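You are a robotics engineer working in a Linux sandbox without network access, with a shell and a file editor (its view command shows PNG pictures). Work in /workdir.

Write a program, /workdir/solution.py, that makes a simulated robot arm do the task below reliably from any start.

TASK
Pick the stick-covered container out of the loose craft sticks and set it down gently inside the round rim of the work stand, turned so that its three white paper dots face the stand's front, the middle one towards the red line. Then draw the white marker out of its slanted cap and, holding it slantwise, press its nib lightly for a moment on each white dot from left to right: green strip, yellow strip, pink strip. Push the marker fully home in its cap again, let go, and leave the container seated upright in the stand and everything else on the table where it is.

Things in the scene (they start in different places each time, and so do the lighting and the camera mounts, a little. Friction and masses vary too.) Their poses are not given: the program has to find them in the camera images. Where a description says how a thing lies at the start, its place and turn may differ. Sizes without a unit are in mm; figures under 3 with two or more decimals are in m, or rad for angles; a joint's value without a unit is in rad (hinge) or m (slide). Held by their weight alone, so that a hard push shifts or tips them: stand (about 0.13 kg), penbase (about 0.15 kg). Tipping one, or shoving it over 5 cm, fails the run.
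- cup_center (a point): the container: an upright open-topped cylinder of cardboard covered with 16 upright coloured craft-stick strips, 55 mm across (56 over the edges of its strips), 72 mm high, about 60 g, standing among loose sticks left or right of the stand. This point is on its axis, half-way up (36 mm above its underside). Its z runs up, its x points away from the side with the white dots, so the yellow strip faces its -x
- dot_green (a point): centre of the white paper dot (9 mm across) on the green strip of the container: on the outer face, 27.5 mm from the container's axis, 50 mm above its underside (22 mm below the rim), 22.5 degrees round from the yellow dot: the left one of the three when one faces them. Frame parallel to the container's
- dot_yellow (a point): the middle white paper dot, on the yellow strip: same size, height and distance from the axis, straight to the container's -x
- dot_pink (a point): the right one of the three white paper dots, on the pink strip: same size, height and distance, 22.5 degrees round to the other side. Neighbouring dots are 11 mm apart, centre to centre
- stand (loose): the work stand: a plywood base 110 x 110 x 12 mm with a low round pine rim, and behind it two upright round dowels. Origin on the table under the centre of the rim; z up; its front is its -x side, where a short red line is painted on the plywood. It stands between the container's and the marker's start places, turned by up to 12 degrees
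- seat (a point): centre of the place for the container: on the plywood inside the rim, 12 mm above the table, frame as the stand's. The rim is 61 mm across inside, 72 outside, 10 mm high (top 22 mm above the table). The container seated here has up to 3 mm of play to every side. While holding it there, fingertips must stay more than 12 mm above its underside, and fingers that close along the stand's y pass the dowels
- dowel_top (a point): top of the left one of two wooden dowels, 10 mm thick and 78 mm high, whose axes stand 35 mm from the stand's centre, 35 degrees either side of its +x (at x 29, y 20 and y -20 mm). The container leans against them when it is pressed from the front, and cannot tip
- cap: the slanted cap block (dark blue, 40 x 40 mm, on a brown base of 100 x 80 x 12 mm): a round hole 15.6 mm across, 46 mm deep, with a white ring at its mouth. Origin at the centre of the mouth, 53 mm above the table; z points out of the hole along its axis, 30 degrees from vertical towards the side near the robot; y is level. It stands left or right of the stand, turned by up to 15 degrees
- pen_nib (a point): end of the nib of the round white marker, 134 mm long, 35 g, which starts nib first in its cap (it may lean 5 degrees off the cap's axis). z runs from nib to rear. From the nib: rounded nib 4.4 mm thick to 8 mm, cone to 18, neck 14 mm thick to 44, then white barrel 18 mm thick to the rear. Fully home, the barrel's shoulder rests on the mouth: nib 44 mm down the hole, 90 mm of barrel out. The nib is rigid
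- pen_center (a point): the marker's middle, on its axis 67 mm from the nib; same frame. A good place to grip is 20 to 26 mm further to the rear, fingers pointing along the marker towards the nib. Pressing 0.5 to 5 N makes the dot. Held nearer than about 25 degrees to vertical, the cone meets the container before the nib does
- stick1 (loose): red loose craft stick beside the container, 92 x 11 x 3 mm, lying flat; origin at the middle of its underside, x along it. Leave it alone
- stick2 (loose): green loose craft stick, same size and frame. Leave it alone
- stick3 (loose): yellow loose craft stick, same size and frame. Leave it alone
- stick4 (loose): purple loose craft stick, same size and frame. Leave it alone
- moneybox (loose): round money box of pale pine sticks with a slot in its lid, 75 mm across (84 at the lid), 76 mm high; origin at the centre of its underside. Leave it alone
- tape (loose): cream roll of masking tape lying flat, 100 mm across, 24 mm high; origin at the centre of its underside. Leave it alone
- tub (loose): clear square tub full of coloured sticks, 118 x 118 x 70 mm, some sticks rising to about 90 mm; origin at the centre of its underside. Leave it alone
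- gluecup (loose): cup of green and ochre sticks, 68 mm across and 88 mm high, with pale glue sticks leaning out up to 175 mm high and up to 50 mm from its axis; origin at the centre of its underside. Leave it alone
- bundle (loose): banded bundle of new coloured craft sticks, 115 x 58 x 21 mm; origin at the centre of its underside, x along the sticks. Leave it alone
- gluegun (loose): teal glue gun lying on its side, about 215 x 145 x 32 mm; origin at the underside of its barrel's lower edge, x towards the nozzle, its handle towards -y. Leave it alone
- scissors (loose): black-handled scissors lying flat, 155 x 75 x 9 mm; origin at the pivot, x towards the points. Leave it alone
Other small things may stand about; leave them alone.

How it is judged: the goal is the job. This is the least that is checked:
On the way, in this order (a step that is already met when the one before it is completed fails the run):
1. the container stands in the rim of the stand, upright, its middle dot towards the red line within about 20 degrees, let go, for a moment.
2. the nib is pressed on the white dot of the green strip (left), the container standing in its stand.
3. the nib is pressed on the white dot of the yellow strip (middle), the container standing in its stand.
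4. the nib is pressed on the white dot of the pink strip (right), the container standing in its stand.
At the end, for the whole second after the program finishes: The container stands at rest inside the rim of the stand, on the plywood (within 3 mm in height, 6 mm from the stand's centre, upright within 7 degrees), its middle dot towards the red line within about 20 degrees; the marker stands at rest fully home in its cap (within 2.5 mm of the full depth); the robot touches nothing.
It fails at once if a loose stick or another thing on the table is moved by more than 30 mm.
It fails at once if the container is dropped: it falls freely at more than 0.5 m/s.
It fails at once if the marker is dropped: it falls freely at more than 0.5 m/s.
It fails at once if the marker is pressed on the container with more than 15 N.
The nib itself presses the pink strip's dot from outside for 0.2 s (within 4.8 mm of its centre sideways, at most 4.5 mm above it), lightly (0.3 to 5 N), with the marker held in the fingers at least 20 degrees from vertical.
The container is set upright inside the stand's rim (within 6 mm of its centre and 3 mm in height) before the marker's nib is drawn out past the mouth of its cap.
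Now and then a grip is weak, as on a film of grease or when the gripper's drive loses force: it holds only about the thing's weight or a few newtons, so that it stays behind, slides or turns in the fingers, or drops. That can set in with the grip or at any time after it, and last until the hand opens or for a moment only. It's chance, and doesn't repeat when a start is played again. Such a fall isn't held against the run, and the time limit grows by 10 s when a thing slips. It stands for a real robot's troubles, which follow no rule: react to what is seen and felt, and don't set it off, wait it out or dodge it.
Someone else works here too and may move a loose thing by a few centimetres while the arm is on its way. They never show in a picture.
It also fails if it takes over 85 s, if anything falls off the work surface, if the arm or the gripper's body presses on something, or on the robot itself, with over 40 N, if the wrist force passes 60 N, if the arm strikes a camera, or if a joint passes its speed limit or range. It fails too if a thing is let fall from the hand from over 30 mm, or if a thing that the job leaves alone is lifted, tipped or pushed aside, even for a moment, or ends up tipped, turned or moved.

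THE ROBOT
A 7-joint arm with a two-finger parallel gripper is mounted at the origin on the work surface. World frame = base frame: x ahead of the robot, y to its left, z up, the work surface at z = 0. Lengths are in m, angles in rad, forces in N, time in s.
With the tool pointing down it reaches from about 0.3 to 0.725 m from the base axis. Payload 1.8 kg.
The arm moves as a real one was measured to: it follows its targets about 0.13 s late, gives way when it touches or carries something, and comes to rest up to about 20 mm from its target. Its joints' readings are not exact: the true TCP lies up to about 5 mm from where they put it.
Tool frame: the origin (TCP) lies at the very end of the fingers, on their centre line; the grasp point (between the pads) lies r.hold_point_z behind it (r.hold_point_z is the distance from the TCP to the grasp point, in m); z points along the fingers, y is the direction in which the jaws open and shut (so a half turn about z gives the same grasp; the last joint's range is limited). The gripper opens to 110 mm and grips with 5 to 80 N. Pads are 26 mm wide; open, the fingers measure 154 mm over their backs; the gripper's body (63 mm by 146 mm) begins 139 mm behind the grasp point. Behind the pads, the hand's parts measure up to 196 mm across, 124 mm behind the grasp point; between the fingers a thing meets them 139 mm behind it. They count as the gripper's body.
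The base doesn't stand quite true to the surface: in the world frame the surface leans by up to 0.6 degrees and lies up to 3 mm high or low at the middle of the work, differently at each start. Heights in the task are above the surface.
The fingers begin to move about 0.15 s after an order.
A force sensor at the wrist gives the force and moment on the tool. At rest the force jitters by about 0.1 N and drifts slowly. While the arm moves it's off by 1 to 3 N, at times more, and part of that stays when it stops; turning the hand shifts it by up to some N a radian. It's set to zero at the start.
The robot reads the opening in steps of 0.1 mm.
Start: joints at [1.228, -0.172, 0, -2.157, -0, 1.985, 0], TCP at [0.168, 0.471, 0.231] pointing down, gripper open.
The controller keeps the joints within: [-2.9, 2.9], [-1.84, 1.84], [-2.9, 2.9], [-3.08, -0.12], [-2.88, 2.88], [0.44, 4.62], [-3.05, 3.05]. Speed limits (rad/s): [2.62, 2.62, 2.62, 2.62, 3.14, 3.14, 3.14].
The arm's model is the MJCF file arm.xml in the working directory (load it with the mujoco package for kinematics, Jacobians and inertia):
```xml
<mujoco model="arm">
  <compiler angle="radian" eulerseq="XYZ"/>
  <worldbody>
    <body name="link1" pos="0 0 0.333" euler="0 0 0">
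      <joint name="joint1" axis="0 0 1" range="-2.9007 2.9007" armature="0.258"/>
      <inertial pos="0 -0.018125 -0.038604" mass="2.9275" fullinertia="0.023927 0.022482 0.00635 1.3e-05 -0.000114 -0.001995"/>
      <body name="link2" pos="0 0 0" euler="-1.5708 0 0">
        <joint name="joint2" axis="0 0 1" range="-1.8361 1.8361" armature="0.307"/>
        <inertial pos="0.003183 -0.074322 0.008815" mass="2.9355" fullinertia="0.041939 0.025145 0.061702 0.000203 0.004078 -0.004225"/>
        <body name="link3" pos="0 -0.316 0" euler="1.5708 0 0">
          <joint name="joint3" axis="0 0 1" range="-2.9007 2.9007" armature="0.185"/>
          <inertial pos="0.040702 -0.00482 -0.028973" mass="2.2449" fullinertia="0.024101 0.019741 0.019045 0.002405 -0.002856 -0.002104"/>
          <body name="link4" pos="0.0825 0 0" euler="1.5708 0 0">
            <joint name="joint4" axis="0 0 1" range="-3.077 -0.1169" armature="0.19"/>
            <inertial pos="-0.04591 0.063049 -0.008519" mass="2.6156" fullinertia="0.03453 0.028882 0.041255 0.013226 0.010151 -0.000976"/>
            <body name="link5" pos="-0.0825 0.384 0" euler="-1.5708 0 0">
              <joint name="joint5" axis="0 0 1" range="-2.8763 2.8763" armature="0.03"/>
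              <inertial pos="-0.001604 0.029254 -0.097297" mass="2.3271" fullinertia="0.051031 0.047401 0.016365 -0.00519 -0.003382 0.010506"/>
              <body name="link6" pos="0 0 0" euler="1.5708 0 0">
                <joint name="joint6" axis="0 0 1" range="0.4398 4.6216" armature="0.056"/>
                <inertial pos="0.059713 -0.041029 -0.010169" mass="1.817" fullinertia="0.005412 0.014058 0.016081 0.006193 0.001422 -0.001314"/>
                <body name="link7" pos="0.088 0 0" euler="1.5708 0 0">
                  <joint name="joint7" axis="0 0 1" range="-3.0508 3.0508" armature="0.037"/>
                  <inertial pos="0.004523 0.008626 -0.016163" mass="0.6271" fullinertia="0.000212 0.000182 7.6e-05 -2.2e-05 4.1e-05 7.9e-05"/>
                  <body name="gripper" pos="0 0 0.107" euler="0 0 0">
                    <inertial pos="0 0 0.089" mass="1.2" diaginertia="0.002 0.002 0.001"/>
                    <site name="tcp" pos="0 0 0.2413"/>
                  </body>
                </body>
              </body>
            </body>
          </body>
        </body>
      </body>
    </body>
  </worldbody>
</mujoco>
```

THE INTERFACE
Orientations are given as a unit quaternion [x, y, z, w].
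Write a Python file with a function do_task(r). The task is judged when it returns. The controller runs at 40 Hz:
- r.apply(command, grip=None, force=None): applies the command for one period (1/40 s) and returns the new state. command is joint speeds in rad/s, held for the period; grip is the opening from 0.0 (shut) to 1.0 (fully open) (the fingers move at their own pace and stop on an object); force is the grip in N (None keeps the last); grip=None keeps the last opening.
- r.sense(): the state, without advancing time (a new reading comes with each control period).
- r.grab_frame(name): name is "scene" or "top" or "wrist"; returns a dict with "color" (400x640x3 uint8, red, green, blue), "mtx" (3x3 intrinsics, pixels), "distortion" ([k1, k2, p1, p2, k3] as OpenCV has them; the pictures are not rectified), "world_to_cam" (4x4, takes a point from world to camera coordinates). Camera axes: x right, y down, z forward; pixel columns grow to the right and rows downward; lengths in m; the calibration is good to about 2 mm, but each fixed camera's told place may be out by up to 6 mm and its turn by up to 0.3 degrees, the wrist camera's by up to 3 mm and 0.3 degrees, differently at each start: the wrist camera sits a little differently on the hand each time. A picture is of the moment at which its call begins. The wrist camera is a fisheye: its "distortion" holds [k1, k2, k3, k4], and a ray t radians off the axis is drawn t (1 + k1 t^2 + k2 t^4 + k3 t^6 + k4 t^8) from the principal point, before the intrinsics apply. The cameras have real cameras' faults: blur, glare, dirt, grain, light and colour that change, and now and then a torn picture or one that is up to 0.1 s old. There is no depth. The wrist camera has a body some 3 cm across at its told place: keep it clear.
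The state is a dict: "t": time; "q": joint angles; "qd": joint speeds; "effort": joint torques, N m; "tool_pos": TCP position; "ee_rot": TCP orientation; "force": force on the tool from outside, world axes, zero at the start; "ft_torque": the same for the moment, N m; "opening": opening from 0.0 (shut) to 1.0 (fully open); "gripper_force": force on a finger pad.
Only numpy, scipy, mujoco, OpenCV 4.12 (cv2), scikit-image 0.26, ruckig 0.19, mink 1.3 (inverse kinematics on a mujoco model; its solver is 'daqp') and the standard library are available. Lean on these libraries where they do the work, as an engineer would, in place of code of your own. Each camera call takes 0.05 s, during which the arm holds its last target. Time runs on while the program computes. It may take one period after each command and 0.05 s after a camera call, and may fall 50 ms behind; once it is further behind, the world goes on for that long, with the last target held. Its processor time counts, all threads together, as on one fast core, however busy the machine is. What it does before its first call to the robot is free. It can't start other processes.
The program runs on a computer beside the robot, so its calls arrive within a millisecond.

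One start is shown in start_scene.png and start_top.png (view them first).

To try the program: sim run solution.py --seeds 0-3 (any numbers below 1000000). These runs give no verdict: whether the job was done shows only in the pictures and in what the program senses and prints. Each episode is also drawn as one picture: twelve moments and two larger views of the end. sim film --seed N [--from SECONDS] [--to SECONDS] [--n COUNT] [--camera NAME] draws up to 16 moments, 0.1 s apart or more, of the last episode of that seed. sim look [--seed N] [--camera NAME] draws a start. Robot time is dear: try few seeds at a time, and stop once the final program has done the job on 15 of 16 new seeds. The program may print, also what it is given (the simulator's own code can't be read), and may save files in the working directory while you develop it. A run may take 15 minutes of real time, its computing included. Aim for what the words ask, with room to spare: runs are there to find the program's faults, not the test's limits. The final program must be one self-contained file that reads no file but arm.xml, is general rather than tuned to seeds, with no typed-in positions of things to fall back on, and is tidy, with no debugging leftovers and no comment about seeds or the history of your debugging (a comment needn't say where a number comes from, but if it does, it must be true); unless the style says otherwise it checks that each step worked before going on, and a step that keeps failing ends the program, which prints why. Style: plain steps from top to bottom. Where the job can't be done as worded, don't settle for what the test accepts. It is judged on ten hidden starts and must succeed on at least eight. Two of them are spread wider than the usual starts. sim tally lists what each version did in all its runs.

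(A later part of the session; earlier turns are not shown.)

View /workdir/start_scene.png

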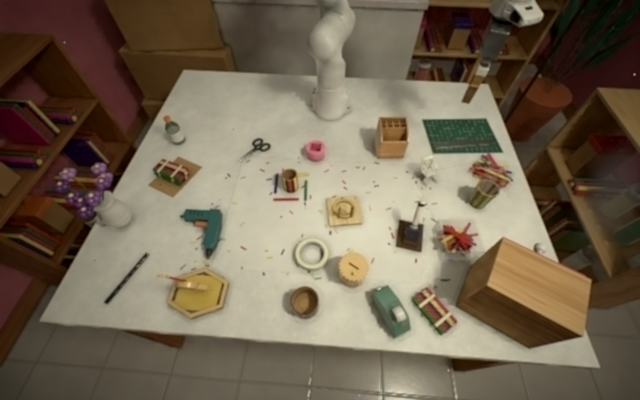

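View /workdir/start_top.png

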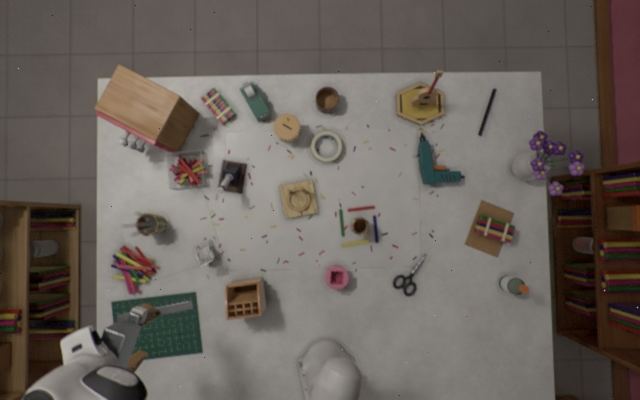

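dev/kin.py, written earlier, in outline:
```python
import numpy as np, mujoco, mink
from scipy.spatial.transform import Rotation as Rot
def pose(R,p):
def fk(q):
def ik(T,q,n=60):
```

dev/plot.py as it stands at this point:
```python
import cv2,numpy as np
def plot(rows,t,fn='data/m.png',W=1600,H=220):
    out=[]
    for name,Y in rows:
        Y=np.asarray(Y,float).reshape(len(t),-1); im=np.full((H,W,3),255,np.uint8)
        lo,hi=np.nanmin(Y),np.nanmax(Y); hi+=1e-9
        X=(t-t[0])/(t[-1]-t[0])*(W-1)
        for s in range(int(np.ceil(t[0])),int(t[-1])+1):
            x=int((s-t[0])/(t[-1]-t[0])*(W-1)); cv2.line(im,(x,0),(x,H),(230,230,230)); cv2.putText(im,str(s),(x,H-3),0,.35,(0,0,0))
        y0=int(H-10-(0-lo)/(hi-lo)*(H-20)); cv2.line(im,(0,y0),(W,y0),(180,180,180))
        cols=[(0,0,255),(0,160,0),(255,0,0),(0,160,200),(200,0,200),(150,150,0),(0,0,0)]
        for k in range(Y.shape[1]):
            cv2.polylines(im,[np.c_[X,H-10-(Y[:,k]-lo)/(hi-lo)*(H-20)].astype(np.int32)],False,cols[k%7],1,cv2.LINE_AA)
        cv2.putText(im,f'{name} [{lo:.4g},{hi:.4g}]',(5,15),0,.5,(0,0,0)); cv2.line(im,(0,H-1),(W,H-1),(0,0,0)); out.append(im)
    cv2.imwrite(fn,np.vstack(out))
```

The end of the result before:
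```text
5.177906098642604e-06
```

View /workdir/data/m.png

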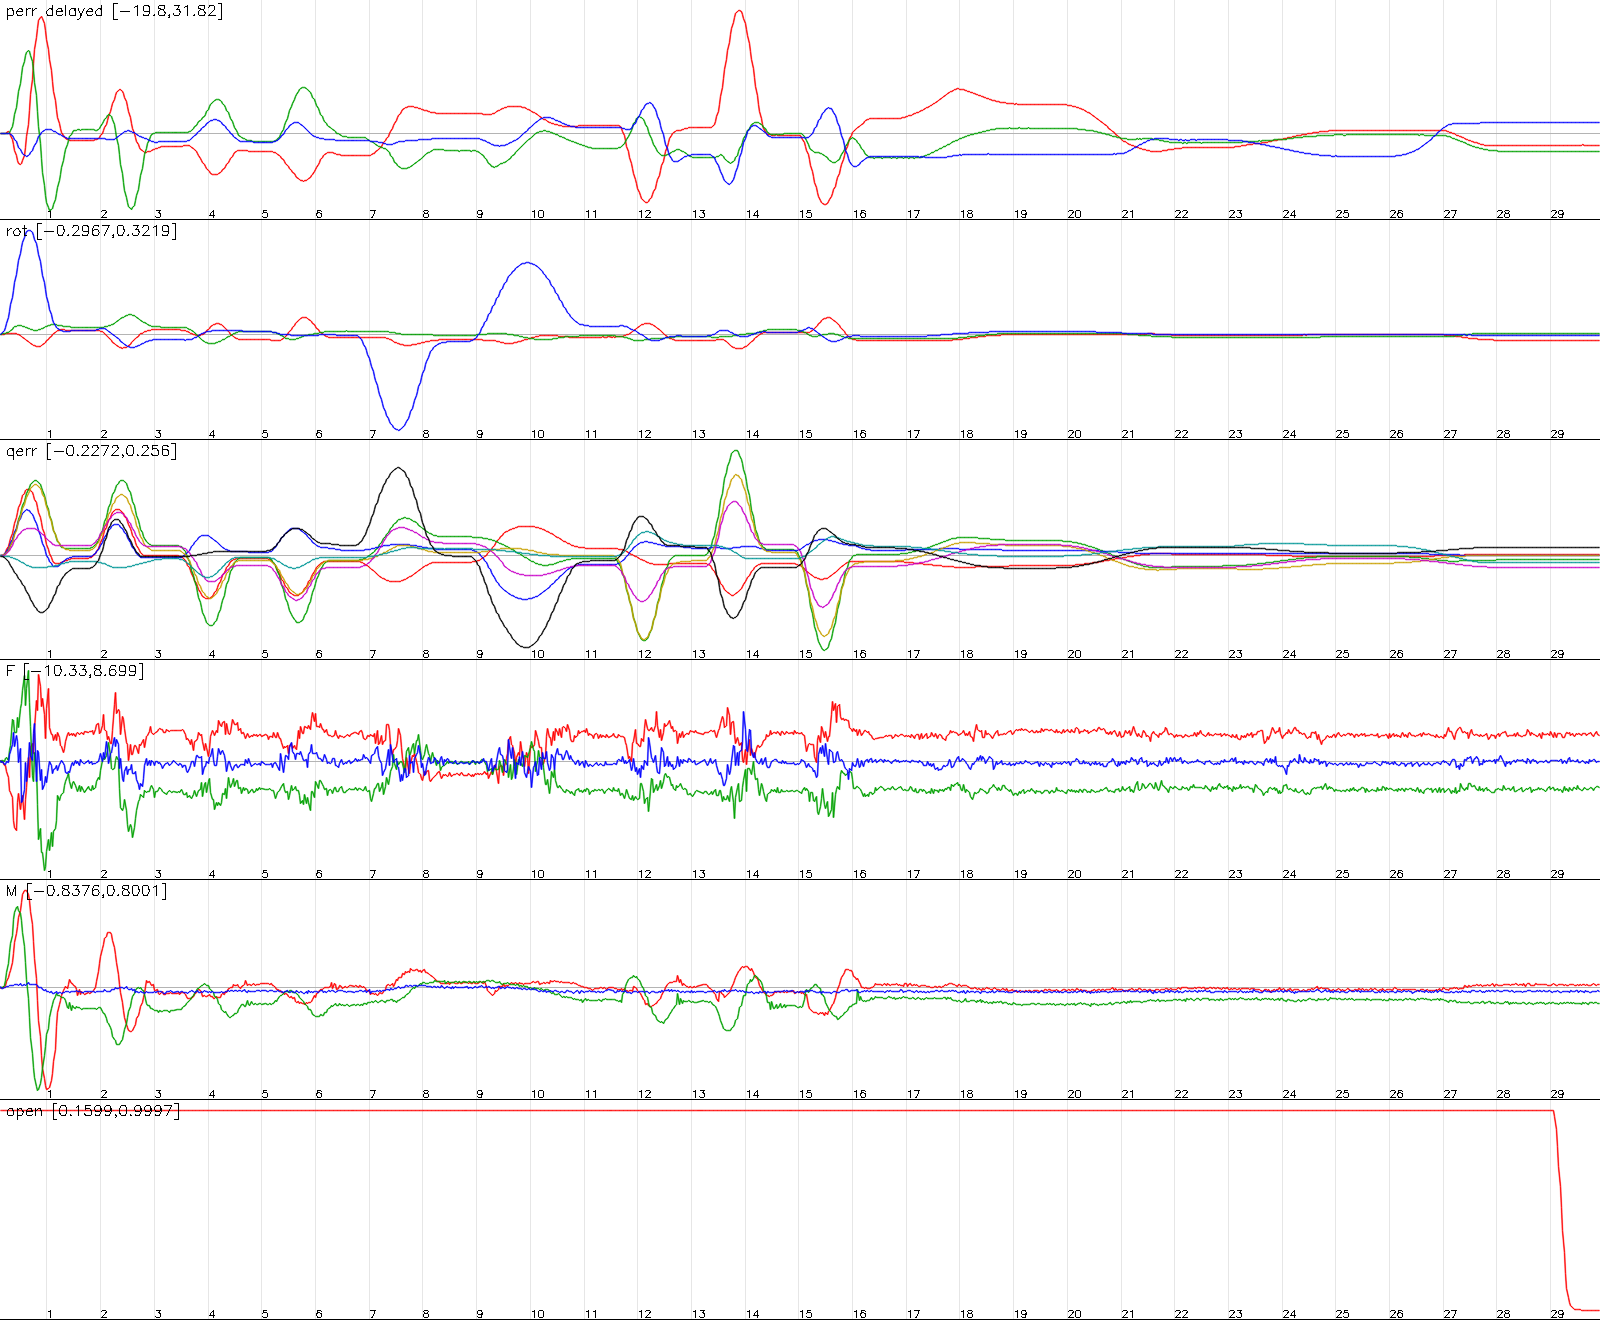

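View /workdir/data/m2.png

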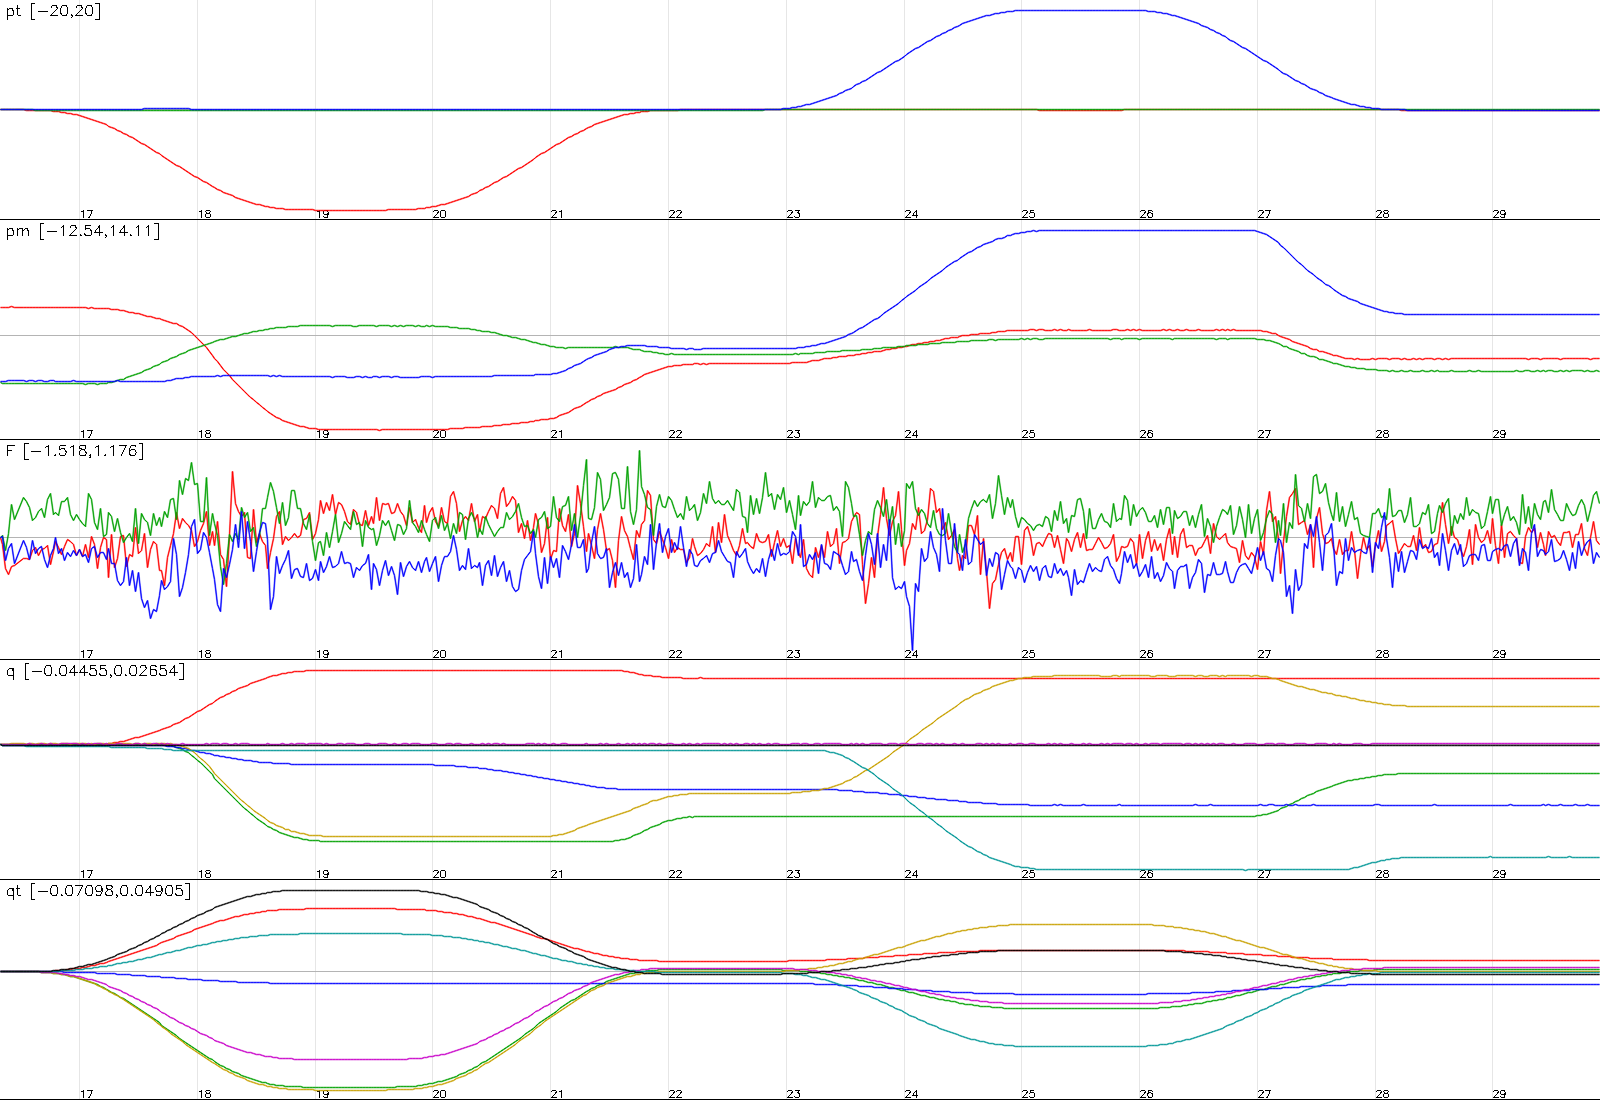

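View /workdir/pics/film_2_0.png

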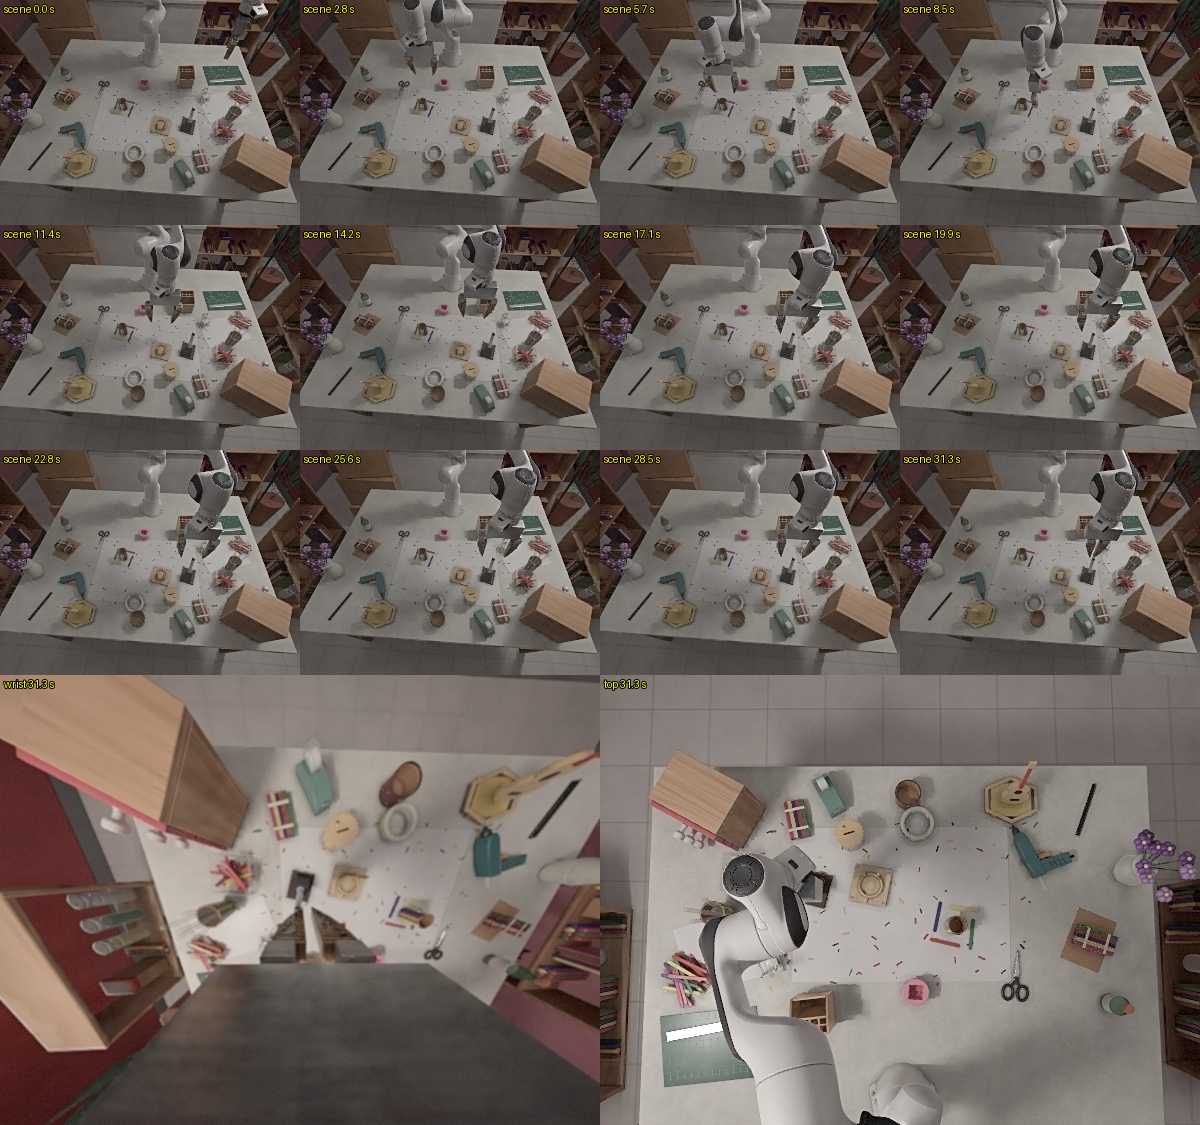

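```bash
cd /workdir; cat > dev/a2.py <<'E'
import sys;sys.path.insert(0,'dev')
from kin import *;from plot import *;import pickle
log,fr=pickle.load(open('data/probe1.pkl','rb'))
t=np.array([s['t'] for _,s in log]);qt=np.array([q for q,_ in log]);g=lambda k:np.array([s[k] for _,s in log])
q,qd,ef=g('q'),g('qd'),g('effort')
D=mujoco.MjData(M);G=[];Js=[];Ms=[];C=[]
for a,b in zip(q,qd):
    D.qpos[:]=a;D.qvel[:]=0;mujoco.mj_forward(M,D);G.append(D.qfrc_bias.copy())
    D.qvel[:]=b;mujoco.mj_forward(M,D);C.append(D.qfrc_bias.copy())
    J=np.zeros((6,7));mujoco.mj_jacSite(M,D,J[:3],J[3:],0);Js.append(J)
    Ms.append(np.array([ (lambda r,v:(mujoco.mj_mulM(M,D,r,v),r)[1])(np.zeros(7),e) for e in np.eye(7)]))
G,Js,Ms,C=map(np.array,(G,Js,Ms,C))
qdd=np.gradient(qd,t,axis=0)
tau=ef-G
res=ef-C-np.einsum('nij,nj->ni',Ms,qdd)
plot([(f'j{j+1} tau,res, qerr*40',np.c_[tau[:,j],res[:,j],np.clip(qd[:,j]*30,-1,1)]) for j in range(7)],t,H=190)
for off in (0,-0.1,-0.2413):
 for dl in (0,0.5,1,1.5,2,3):
  qq=np.array([np.interp(np.arange(len(t))-dl,np.arange(len(t)),qt[:,j]) for j in range(7)]).T
  e=qq-q;A=[]
  for i in range(len(t)):
    J=Js[i].copy(); z=fk(q[i])[:3,2]*off; J[:3]+=np.cross(J[3:].T,z).T
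    A.append(np.c_[np.diag(e[i]),J[:3].T@J[:3]@e[i],J[3:].T@J[3:]@e[i],-np.diag(qd[i]),-J[:3].T@J[:3]@qd[i],-J[3:].T@J[3:]@qd[i],np.eye(7)])
  A=np.vstack(A);x=np.linalg.lstsq(A,tau.ravel(),rcond=None)[0]
  print(off,dl,np.std(A@x-tau.ravel()).round(3),x[:18].round(1))
E
python dev/a2.py
```

View /workdir/data/m.png

```text
0 0 0.403 [ 59.7  41.   69.2  18.5  33.6  24.2  10.  173.2  11.7   8.8   7.4  10.1   4.3   3.4   3.9   1.1  16.2   1.9]
0 0.5 0.413 [ 62.9  43.   71.7  19.8  34.2  25.2  10.3 191.3  12.    8.7   7.5   9.6   4.6   3.    4.    1.   16.1   1.8]
0 1 0.434 [ 66.   45.1  73.9  21.   34.8  26.5  10.4 210.6  11.9   8.4   7.6   9.1   5.    2.7   4.2   0.9  15.8   1.6]
0 1.5 0.463 [ 68.3  47.1  75.3  22.1  35.2  28.   10.3 226.7  11.2   8.    7.5   8.5   5.2   2.3   4.3   0.8  14.8   1.4]
0 2 0.501 [ 70.3  49.   76.2  22.9  35.7  29.8  10.2 241.5   9.9   7.5   7.4   7.7   5.4   1.9   4.4   0.6  13.3   1.1]
0 3 0.584 [ 71.4  51.8  75.8  23.9  36.4  33.   10.  257.6   6.4   5.9   6.7   5.9   5.4   1.1   4.2   0.3   8.7   0.6]
-0.1 0 0.299 [ 48.8  37.6  58.9  16.1  34.5  27.4  10.1 253.2  12.    7.    6.9   8.5   4.1   3.6   4.6   1.1  26.2   2. ]
-0.1 0.5 0.295 [ 50.9  39.   61.2  16.9  35.1  28.5  10.4 284.3  13.2   6.8   7.    8.1   4.4   3.2   4.7   1.   26.8   2. ]
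-0.1 1 0.306 [ 53.1  40.4  63.5  17.5  35.5  30.   10.4 319.1  14.1   6.5   7.    7.7   4.7   2.8   4.8   0.9  27.    2. ]
-0.1 1.5 0.33 [ 54.9  41.9  65.5  17.8  35.7  31.5  10.3 349.9  14.5   6.2   6.9   7.2   4.9   2.3   5.    0.8  26.    1.8]
-0.1 2 0.372 [ 56.5  43.3  67.3  17.8  35.9  33.5  10.  380.2  14.2   5.8   6.8   6.6   5.1   1.9   5.1   0.6  24.3   1.6]
-0.1 3 0.474 [ 58.3  45.9  69.2  17.   36.3  37.1   9.4 417.6  12.2   4.7   6.3   5.2   5.    1.1   5.    0.3  17.4   1.1]
-0.2413 0 0.138 [ 37.4  29.4  46.4  21.2  34.9  24.8   9.9 327.1  10.9   5.3   5.8   6.4   4.9   3.9   2.6   1.1  35.6   1.8]
-0.2413 0.5 0.086 [ 38.6  29.8  48.6  22.6  35.1  25.1  10.1 367.7  13.    5.2   5.9   6.1   5.2   3.4   2.5   1.1  36.3   1.9]
-0.2413 1 0.054 [ 39.8  30.   51.   23.7  35.   25.6  10.1 414.5  15.3   5.    6.    5.8   5.5   2.9   2.4   1.   36.7   2. ]
-0.2413 1.5 0.095 [ 40.9  30.5  53.3  24.4  34.8  26.2   9.8 457.7  17.    4.8   6.    5.4   5.6   2.4   2.3   0.9  35.7   2. ]
-0.2413 2 0.171 [ 42.   30.9  55.8  24.4  34.4  27.2   9.3 502.   18.3   4.6   6.1   4.9   5.7   1.9   2.2   0.7  33.7   1.9]
-0.2413 3 0.331 [ 43.8  32.8  59.5  22.7  33.9  29.6   8.3 561.1  18.6   3.9   6.    3.8   5.3   0.9   2.    0.4  25.1   1.4]
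```

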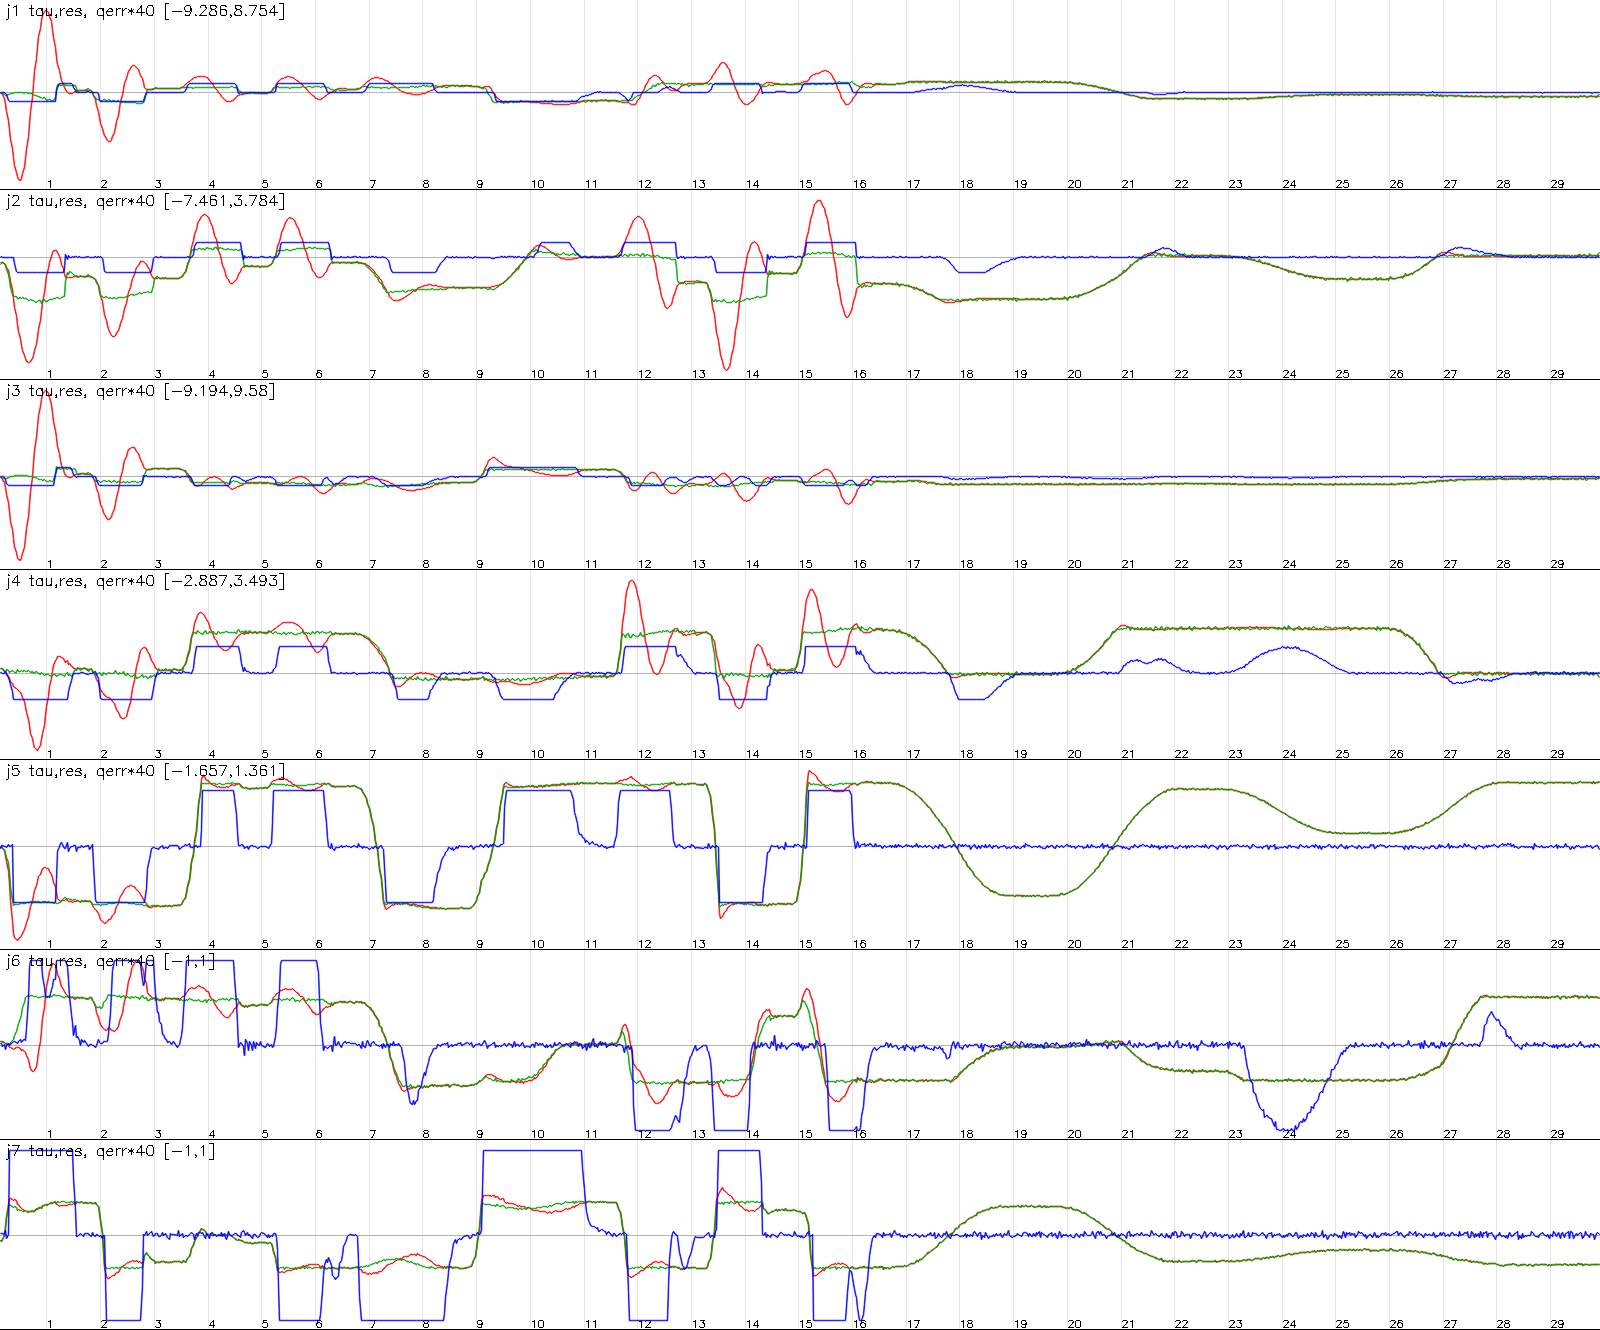

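```bash
cd /workdir; mkdir -p data/top; i=0; for s in 1 2 3; do i=$((i+1)); cp pics/look_$i.png data/top/$s.png; done; for s in 4 5 6 7 8 9 10 11; do cp pics/look_$((s+2)).png data/top/$s.png; done; cp start_top.png data/top/999.png
for s in $(seq 12 47); do p=$(sim look --seed $s --camera top | awk '{print $2}'); mv $p data/top/$s.png; done
python - <<'E'
import pickle,cv2,numpy as np
log,fr=pickle.load(open('data/probe1.pkl','rb'))
ims=[f['color'][:,:,::-1] for t,n,f,s in fr if n=='wrist']
def crop(i,x,y): return cv2.resize(ims[i][y-45:y+45,x-45:x+45],None,fx=5,fy=5,interpolation=cv2.INTER_CUBIC)
c=[crop(0,417,170),crop(1,329,100),crop(3,331,210),crop(4,325,260),crop(5,328,130),crop(6,325,210),crop(7,260,130),crop(8,320,190)]
cv2.imwrite('data/m.png',np.vstack([np.hstack(c[:4]),np.hstack(c[4:])]))
E
```

View /workdir/data/m.png

```bash
cd /workdir; cat > dev/ctl.py <<'E'
import numpy as np, mujoco, re
np.set_printoptions(precision=3,suppress=True,linewidth=160)
KQ=np.array([40,30,50,25,35,25,10.]);DQ=np.array([4,6,5,5,3,2,1.]);KX=np.array([400]*3+[15.]*3);DX=np.array([37]*3+[2.]*3)
FR=np.array([0.8,1.4,0.7,0.85,1.05,0.5,0.38])
class Fake:
    hold_point_z=0.0189
    def __init__(s,fs=1.0,delay=0.025,seed=0,q0=[1.228,-0.172,0,-2.157,0,1.985,0]):
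        s.m=mujoco.MjModel.from_xml_path('arm.xml');s.m.opt.gravity[:]=0;s.m.opt.timestep=0.0025;s.m.opt.integrator=3
        s.rng=np.random.default_rng(seed)
        s.m.dof_frictionloss[:]=FR*fs; s.m.dof_solimp[:,:2]=0.999; s.m.dof_solref[:,0]=0.005
        s.d=mujoco.MjData(s.m);s.d.qpos[:]=q0;s.qt=np.array(q0,float);s.h=[s.qt.copy()]*int(delay/0.0025);mujoco.mj_forward(s.m,s.d);s.log=[];s.rd()
    def rd(s):
        from scipy.spatial.transform import Rotation as Rot
        d=s.d;s.s=dict(t=d.time,q=d.qpos+s.rng.normal(0,2e-5,7),qd=d.qvel+s.rng.normal(0,1e-3,7),tool_pos=d.site_xpos[0].copy(),ee_rot=Rot.from_matrix(d.site_xmat[0].reshape(3,3)).as_quat(),force=np.zeros(3),ft_torque=np.zeros(3),opening=1.,gripper_force=0.)
    def sense(s): return s.s
    def apply(s,v,grip=None,force=None):
        m,d=s.m,s.d;J=np.zeros((6,7))
        for i in range(10):
            s.qt=s.qt+np.asarray(v)*0.0025;s.h.append(s.qt);qt=s.h.pop(0)
            mujoco.mj_jacBody(m,d,J[:3],J[3:],8)
            d.qfrc_applied[:]=(np.diag(KQ)+J.T*KX@J)@(qt-d.qpos)-(np.diag(DQ)+J.T*DX@J)@d.qvel+np.array([0,1.2,0,-0.8,0,-0.05,0])
            mujoco.mj_step(m,d)
        mujoco.mj_forward(m,d);s.rd();return s.s
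E
cat > dev/arm.py <<'E'
import numpy as np, mujoco, mink, ruckig
from scipy.spatial.transform import Rotation
DT = 1 / 40
def hand_frame(h):
    T = np.eye(4)
    T[:3, :3] = Rotation.from_euler("ZYX", [h[3], -h[4], np.pi]).as_matrix()
    T[:3, 3] = h[:3]
    return T
class Arm:
    JOINT_K = np.array([40, 30, 50, 25, 35, 25, 10.0])
    JOINT_D = np.array([4, 6, 5, 5, 3, 2, 1.0])
    FLANGE_K = np.array([400, 400, 400, 15, 15, 15.0])
    FLANGE_D = np.array([37, 37, 37, 2, 2, 2.0])
    FRICTION = np.array([0.8, 1.4, 0.7, 0.85, 1.05, 0.5, 0.38])
    P=dict(kp=1.0,kd=0.04,ki=5.0,fc=0.75,lam=8.0,v0=0.008,lead=2)
    def __init__(self, r):
        self.r=r
        self.model=mujoco.MjModel.from_xml_path('arm.xml')
        self.plan=mink.Configuration(self.model)
        self.reach=mink.FrameTask('tcp','site',position_cost=1.0,orientation_cost=0.5)
        self.posture=mink.PostureTask(self.model,cost=[0,0,0.01,0,0,0,0]); self.posture.set_target(np.zeros(7))
        self.limits=[mink.ConfigurationLimit(self.model,min_distance_from_limits=0.08)]
        self.s=r.sense(); q=self.s['q'].copy()
        self.plan.update(q); self.target=q.copy(); self.path=[q]*4; self.bias=np.zeros(7)
        R=Rotation.from_quat(self.s['ee_rot']).as_euler('ZYX')
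        self.h=np.r_[self.s['tool_pos'],R[0],-R[1]]
        self.log=[]
    def step(self,h):
        P=self.P
        self.h=np.array(h,float)
        self.reach.set_target(mink.SE3.from_matrix(hand_frame(h)))
        for _ in range(2):
            self.plan.integrate_inplace(mink.solve_ik(self.plan,[self.reach,self.posture],1.0,'daqp',damping=1e-3,limits=self.limits),1.0)
        self.path=self.path[1:]+[self.plan.q.copy()]
        q0,q1,q2,q3=self.path
        vel,acc=(q3-q2)/DT,(q3-2*q2+q1)/DT**2
        J=np.zeros((6,7)); m,d=self.model,self.plan.data
        mujoco.mj_jacBody(m,d,J[:3],J[3:],m.body('gripper').id)
        K=np.diag(self.JOINT_K)+J.T*self.FLANGE_K@J; D=np.diag(self.JOINT_D)+J.T*self.FLANGE_D@J
        mujoco.mj_crb(m,d); Ma=np.zeros(7); mujoco.mj_mulM(m,d,Ma,acc)
        e=q1-self.s['q']; ed=(q2-q0)/(2*DT)-self.s['qd']
        self.bias=np.clip(self.bias+P['ki']*DT*np.clip(e,-0.004,0.004),-0.04,0.04)
        tau=D@vel+Ma+P['fc']*self.FRICTION*np.tanh((vel+P['lam']*e)/P['v0'])
        want=q3+np.linalg.solve(K,tau)+P['kp']*e+P['kd']*ed+self.bias
        v=np.clip((want-self.target)/DT,-2.4,2.4); self.target=self.target+v*DT
        self.s=self.r.apply(v); self.log.append((self.h,self.s,v))
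    def move(self,h,speed=0.4):
        otg=ruckig.Ruckig(5,DT); i=ruckig.InputParameter(5); tr=ruckig.Trajectory(5)
        i.current_position=list(self.h); i.target_position=list(h)
        i.max_velocity=[speed]*3+[1.6,0.8]; i.max_acceleration=[1.0]*3+[4,2]; i.max_jerk=[5]*3+[20,10]
        i.synchronization=ruckig.Synchronization.Phase
        otg.calculate(i,tr)
        for t in np.arange(DT,tr.duration+DT,DT): self.step(tr.at_time(min(t,tr.duration))[0])
    def wait(self,t):
        for _ in range(round(t/DT)): self.step(self.h)
def course(a):
    a.move([0.45,0.05,0.2,0,0]);a.wait(.6)
    a.move([0.5,-0.15,0.13,1.0,0]);a.wait(.6)
    a.move([0.5,-0.15,0.10,1.0,0],0.08);a.wait(.6)
    a.move([0.55,0.05,0.15,0,0.15]);a.wait(.6)
    a.move([0.57,0.05,0.15,0,0.15],0.008);a.wait(.6)
    a.move([0.55,0.05,0.15,0,0.15],0.05);a.wait(.6)
    a.move([0.55,0.052,0.15,0,0.15],0.05);a.wait(.6)
    a.move([0.55,0.052,0.13,0,0.15],0.015);a.wait(.6)
E
cat > dev/tune.py <<'E'
import sys;sys.path.insert(0,'dev')
from ctl import *;from arm import *;from plot import *
def run(P,fs,dl):
    a=Arm(Fake(fs,dl));a.P={**Arm.P,**P};course(a)
    H=np.array([l[0] for l in a.log]);p=np.array([l[1]['tool_pos'] for l in a.log]);t=np.array([l[1]['t'] for l in a.log])
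    Hd=np.vstack([H[:1],H[:-1]]); e=(p-Hd[:,:3])*1e3
    sp=np.linalg.norm(np.diff(H,axis=0,prepend=H[:1]),axis=1)*40
    slow=np.convolve(sp>0.06,np.ones(12))[:len(t)]==0
    return t,e,slow,a
if __name__=='__main__':
  for P in [{},dict(kp=2,kd=.08),dict(kp=2,kd=.08,ki=10),dict(kp=1,kd=.06,ki=8,fc=.6),dict(kp=1.5,kd=.08,ki=10,fc=.7,lam=4),dict(kp=1.5,kd=.08,ki=10,fc=.7,lam=15,v0=.01),dict(kp=3,kd=.12,ki=15,fc=.7,lam=4),dict(kp=2,kd=.1,ki=15,fc=.7,lam=2,v0=0.004)]:
    o=[]
    for fs,dl in ((1,.02),(.65,.02),(1.4,.02),(1,.04),(.65,.04)):
        t,e,slow,a=run(P,fs,dl);n=np.linalg.norm(e,axis=1);o+=[f'{np.sqrt((n[slow]**2).mean()):.2f}/{n[slow].max():.1f}/{n.max():.1f}']
    print(P,o)
E
python dev/tune.py
```

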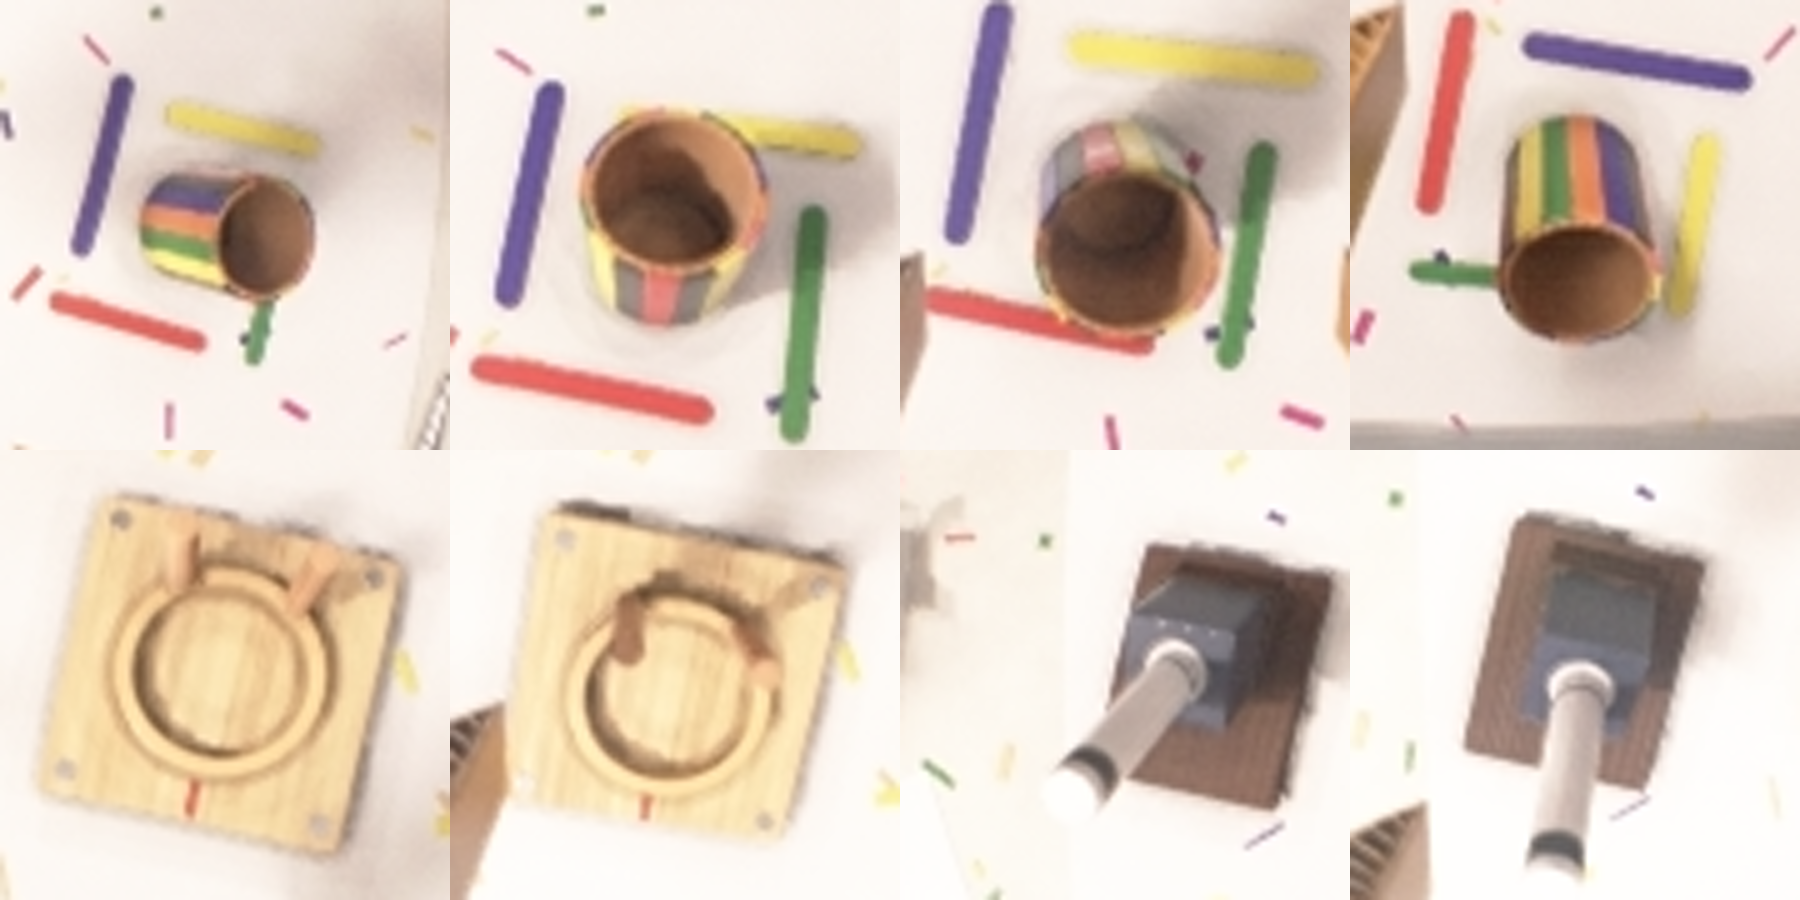

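```text
{} ['0.54/1.5/3.0', '0.42/1.6/3.4', '1.44/3.6/3.7', '0.78/1.9/5.4', '0.61/1.9/4.2']
{'kp': 2, 'kd': 0.08} ['0.42/1.1/2.2', '0.34/1.3/2.3', '0.93/2.6/2.6', '0.64/2.1/4.2', '0.48/1.7/3.3']
{'kp': 2, 'kd': 0.08, 'ki': 10} ['0.41/1.4/2.2', '0.38/1.3/1.9', '0.66/2.5/2.5', '0.61/2.1/4.1', '0.55/1.9/3.2']
{'kp': 1, 'kd': 0.06, 'ki': 8, 'fc': 0.6} ['0.61/2.1/2.9', '0.42/1.3/2.9', '1.45/4.4/4.4', '0.69/2.3/5.3', '0.55/1.7/4.3']
{'kp': 1.5, 'kd': 0.08, 'ki': 10, 'fc': 0.7, 'lam': 4} ['0.52/1.5/2.4', '0.41/1.6/2.3', '0.88/3.0/3.0', '0.70/2.2/4.5', '0.61/2.1/3.5']
{'kp': 1.5, 'kd': 0.08, 'ki': 10, 'fc': 0.7, 'lam': 15, 'v0': 0.01} ['0.46/1.6/2.4', '0.32/1.1/2.2', '0.81/3.0/3.0', '0.61/2.2/4.4', '0.59/1.9/3.6']
{'kp': 3, 'kd': 0.12, 'ki': 15, 'fc': 0.7, 'lam': 4} ['0.38/1.4/2.0', '0.33/1.0/1.5', '0.52/2.2/2.9', '89.22/225.0/225.0', '159.47/327.3/327.3']
{'kp': 2, 'kd': 0.1, 'ki': 15, 'fc': 0.7, 'lam': 2, 'v0': 0.004} ['0.40/1.3/2.3', '0.35/1.2/1.7', '0.52/2.4/3.2', '0.67/2.4/3.9', '0.50/2.0/3.0']
```

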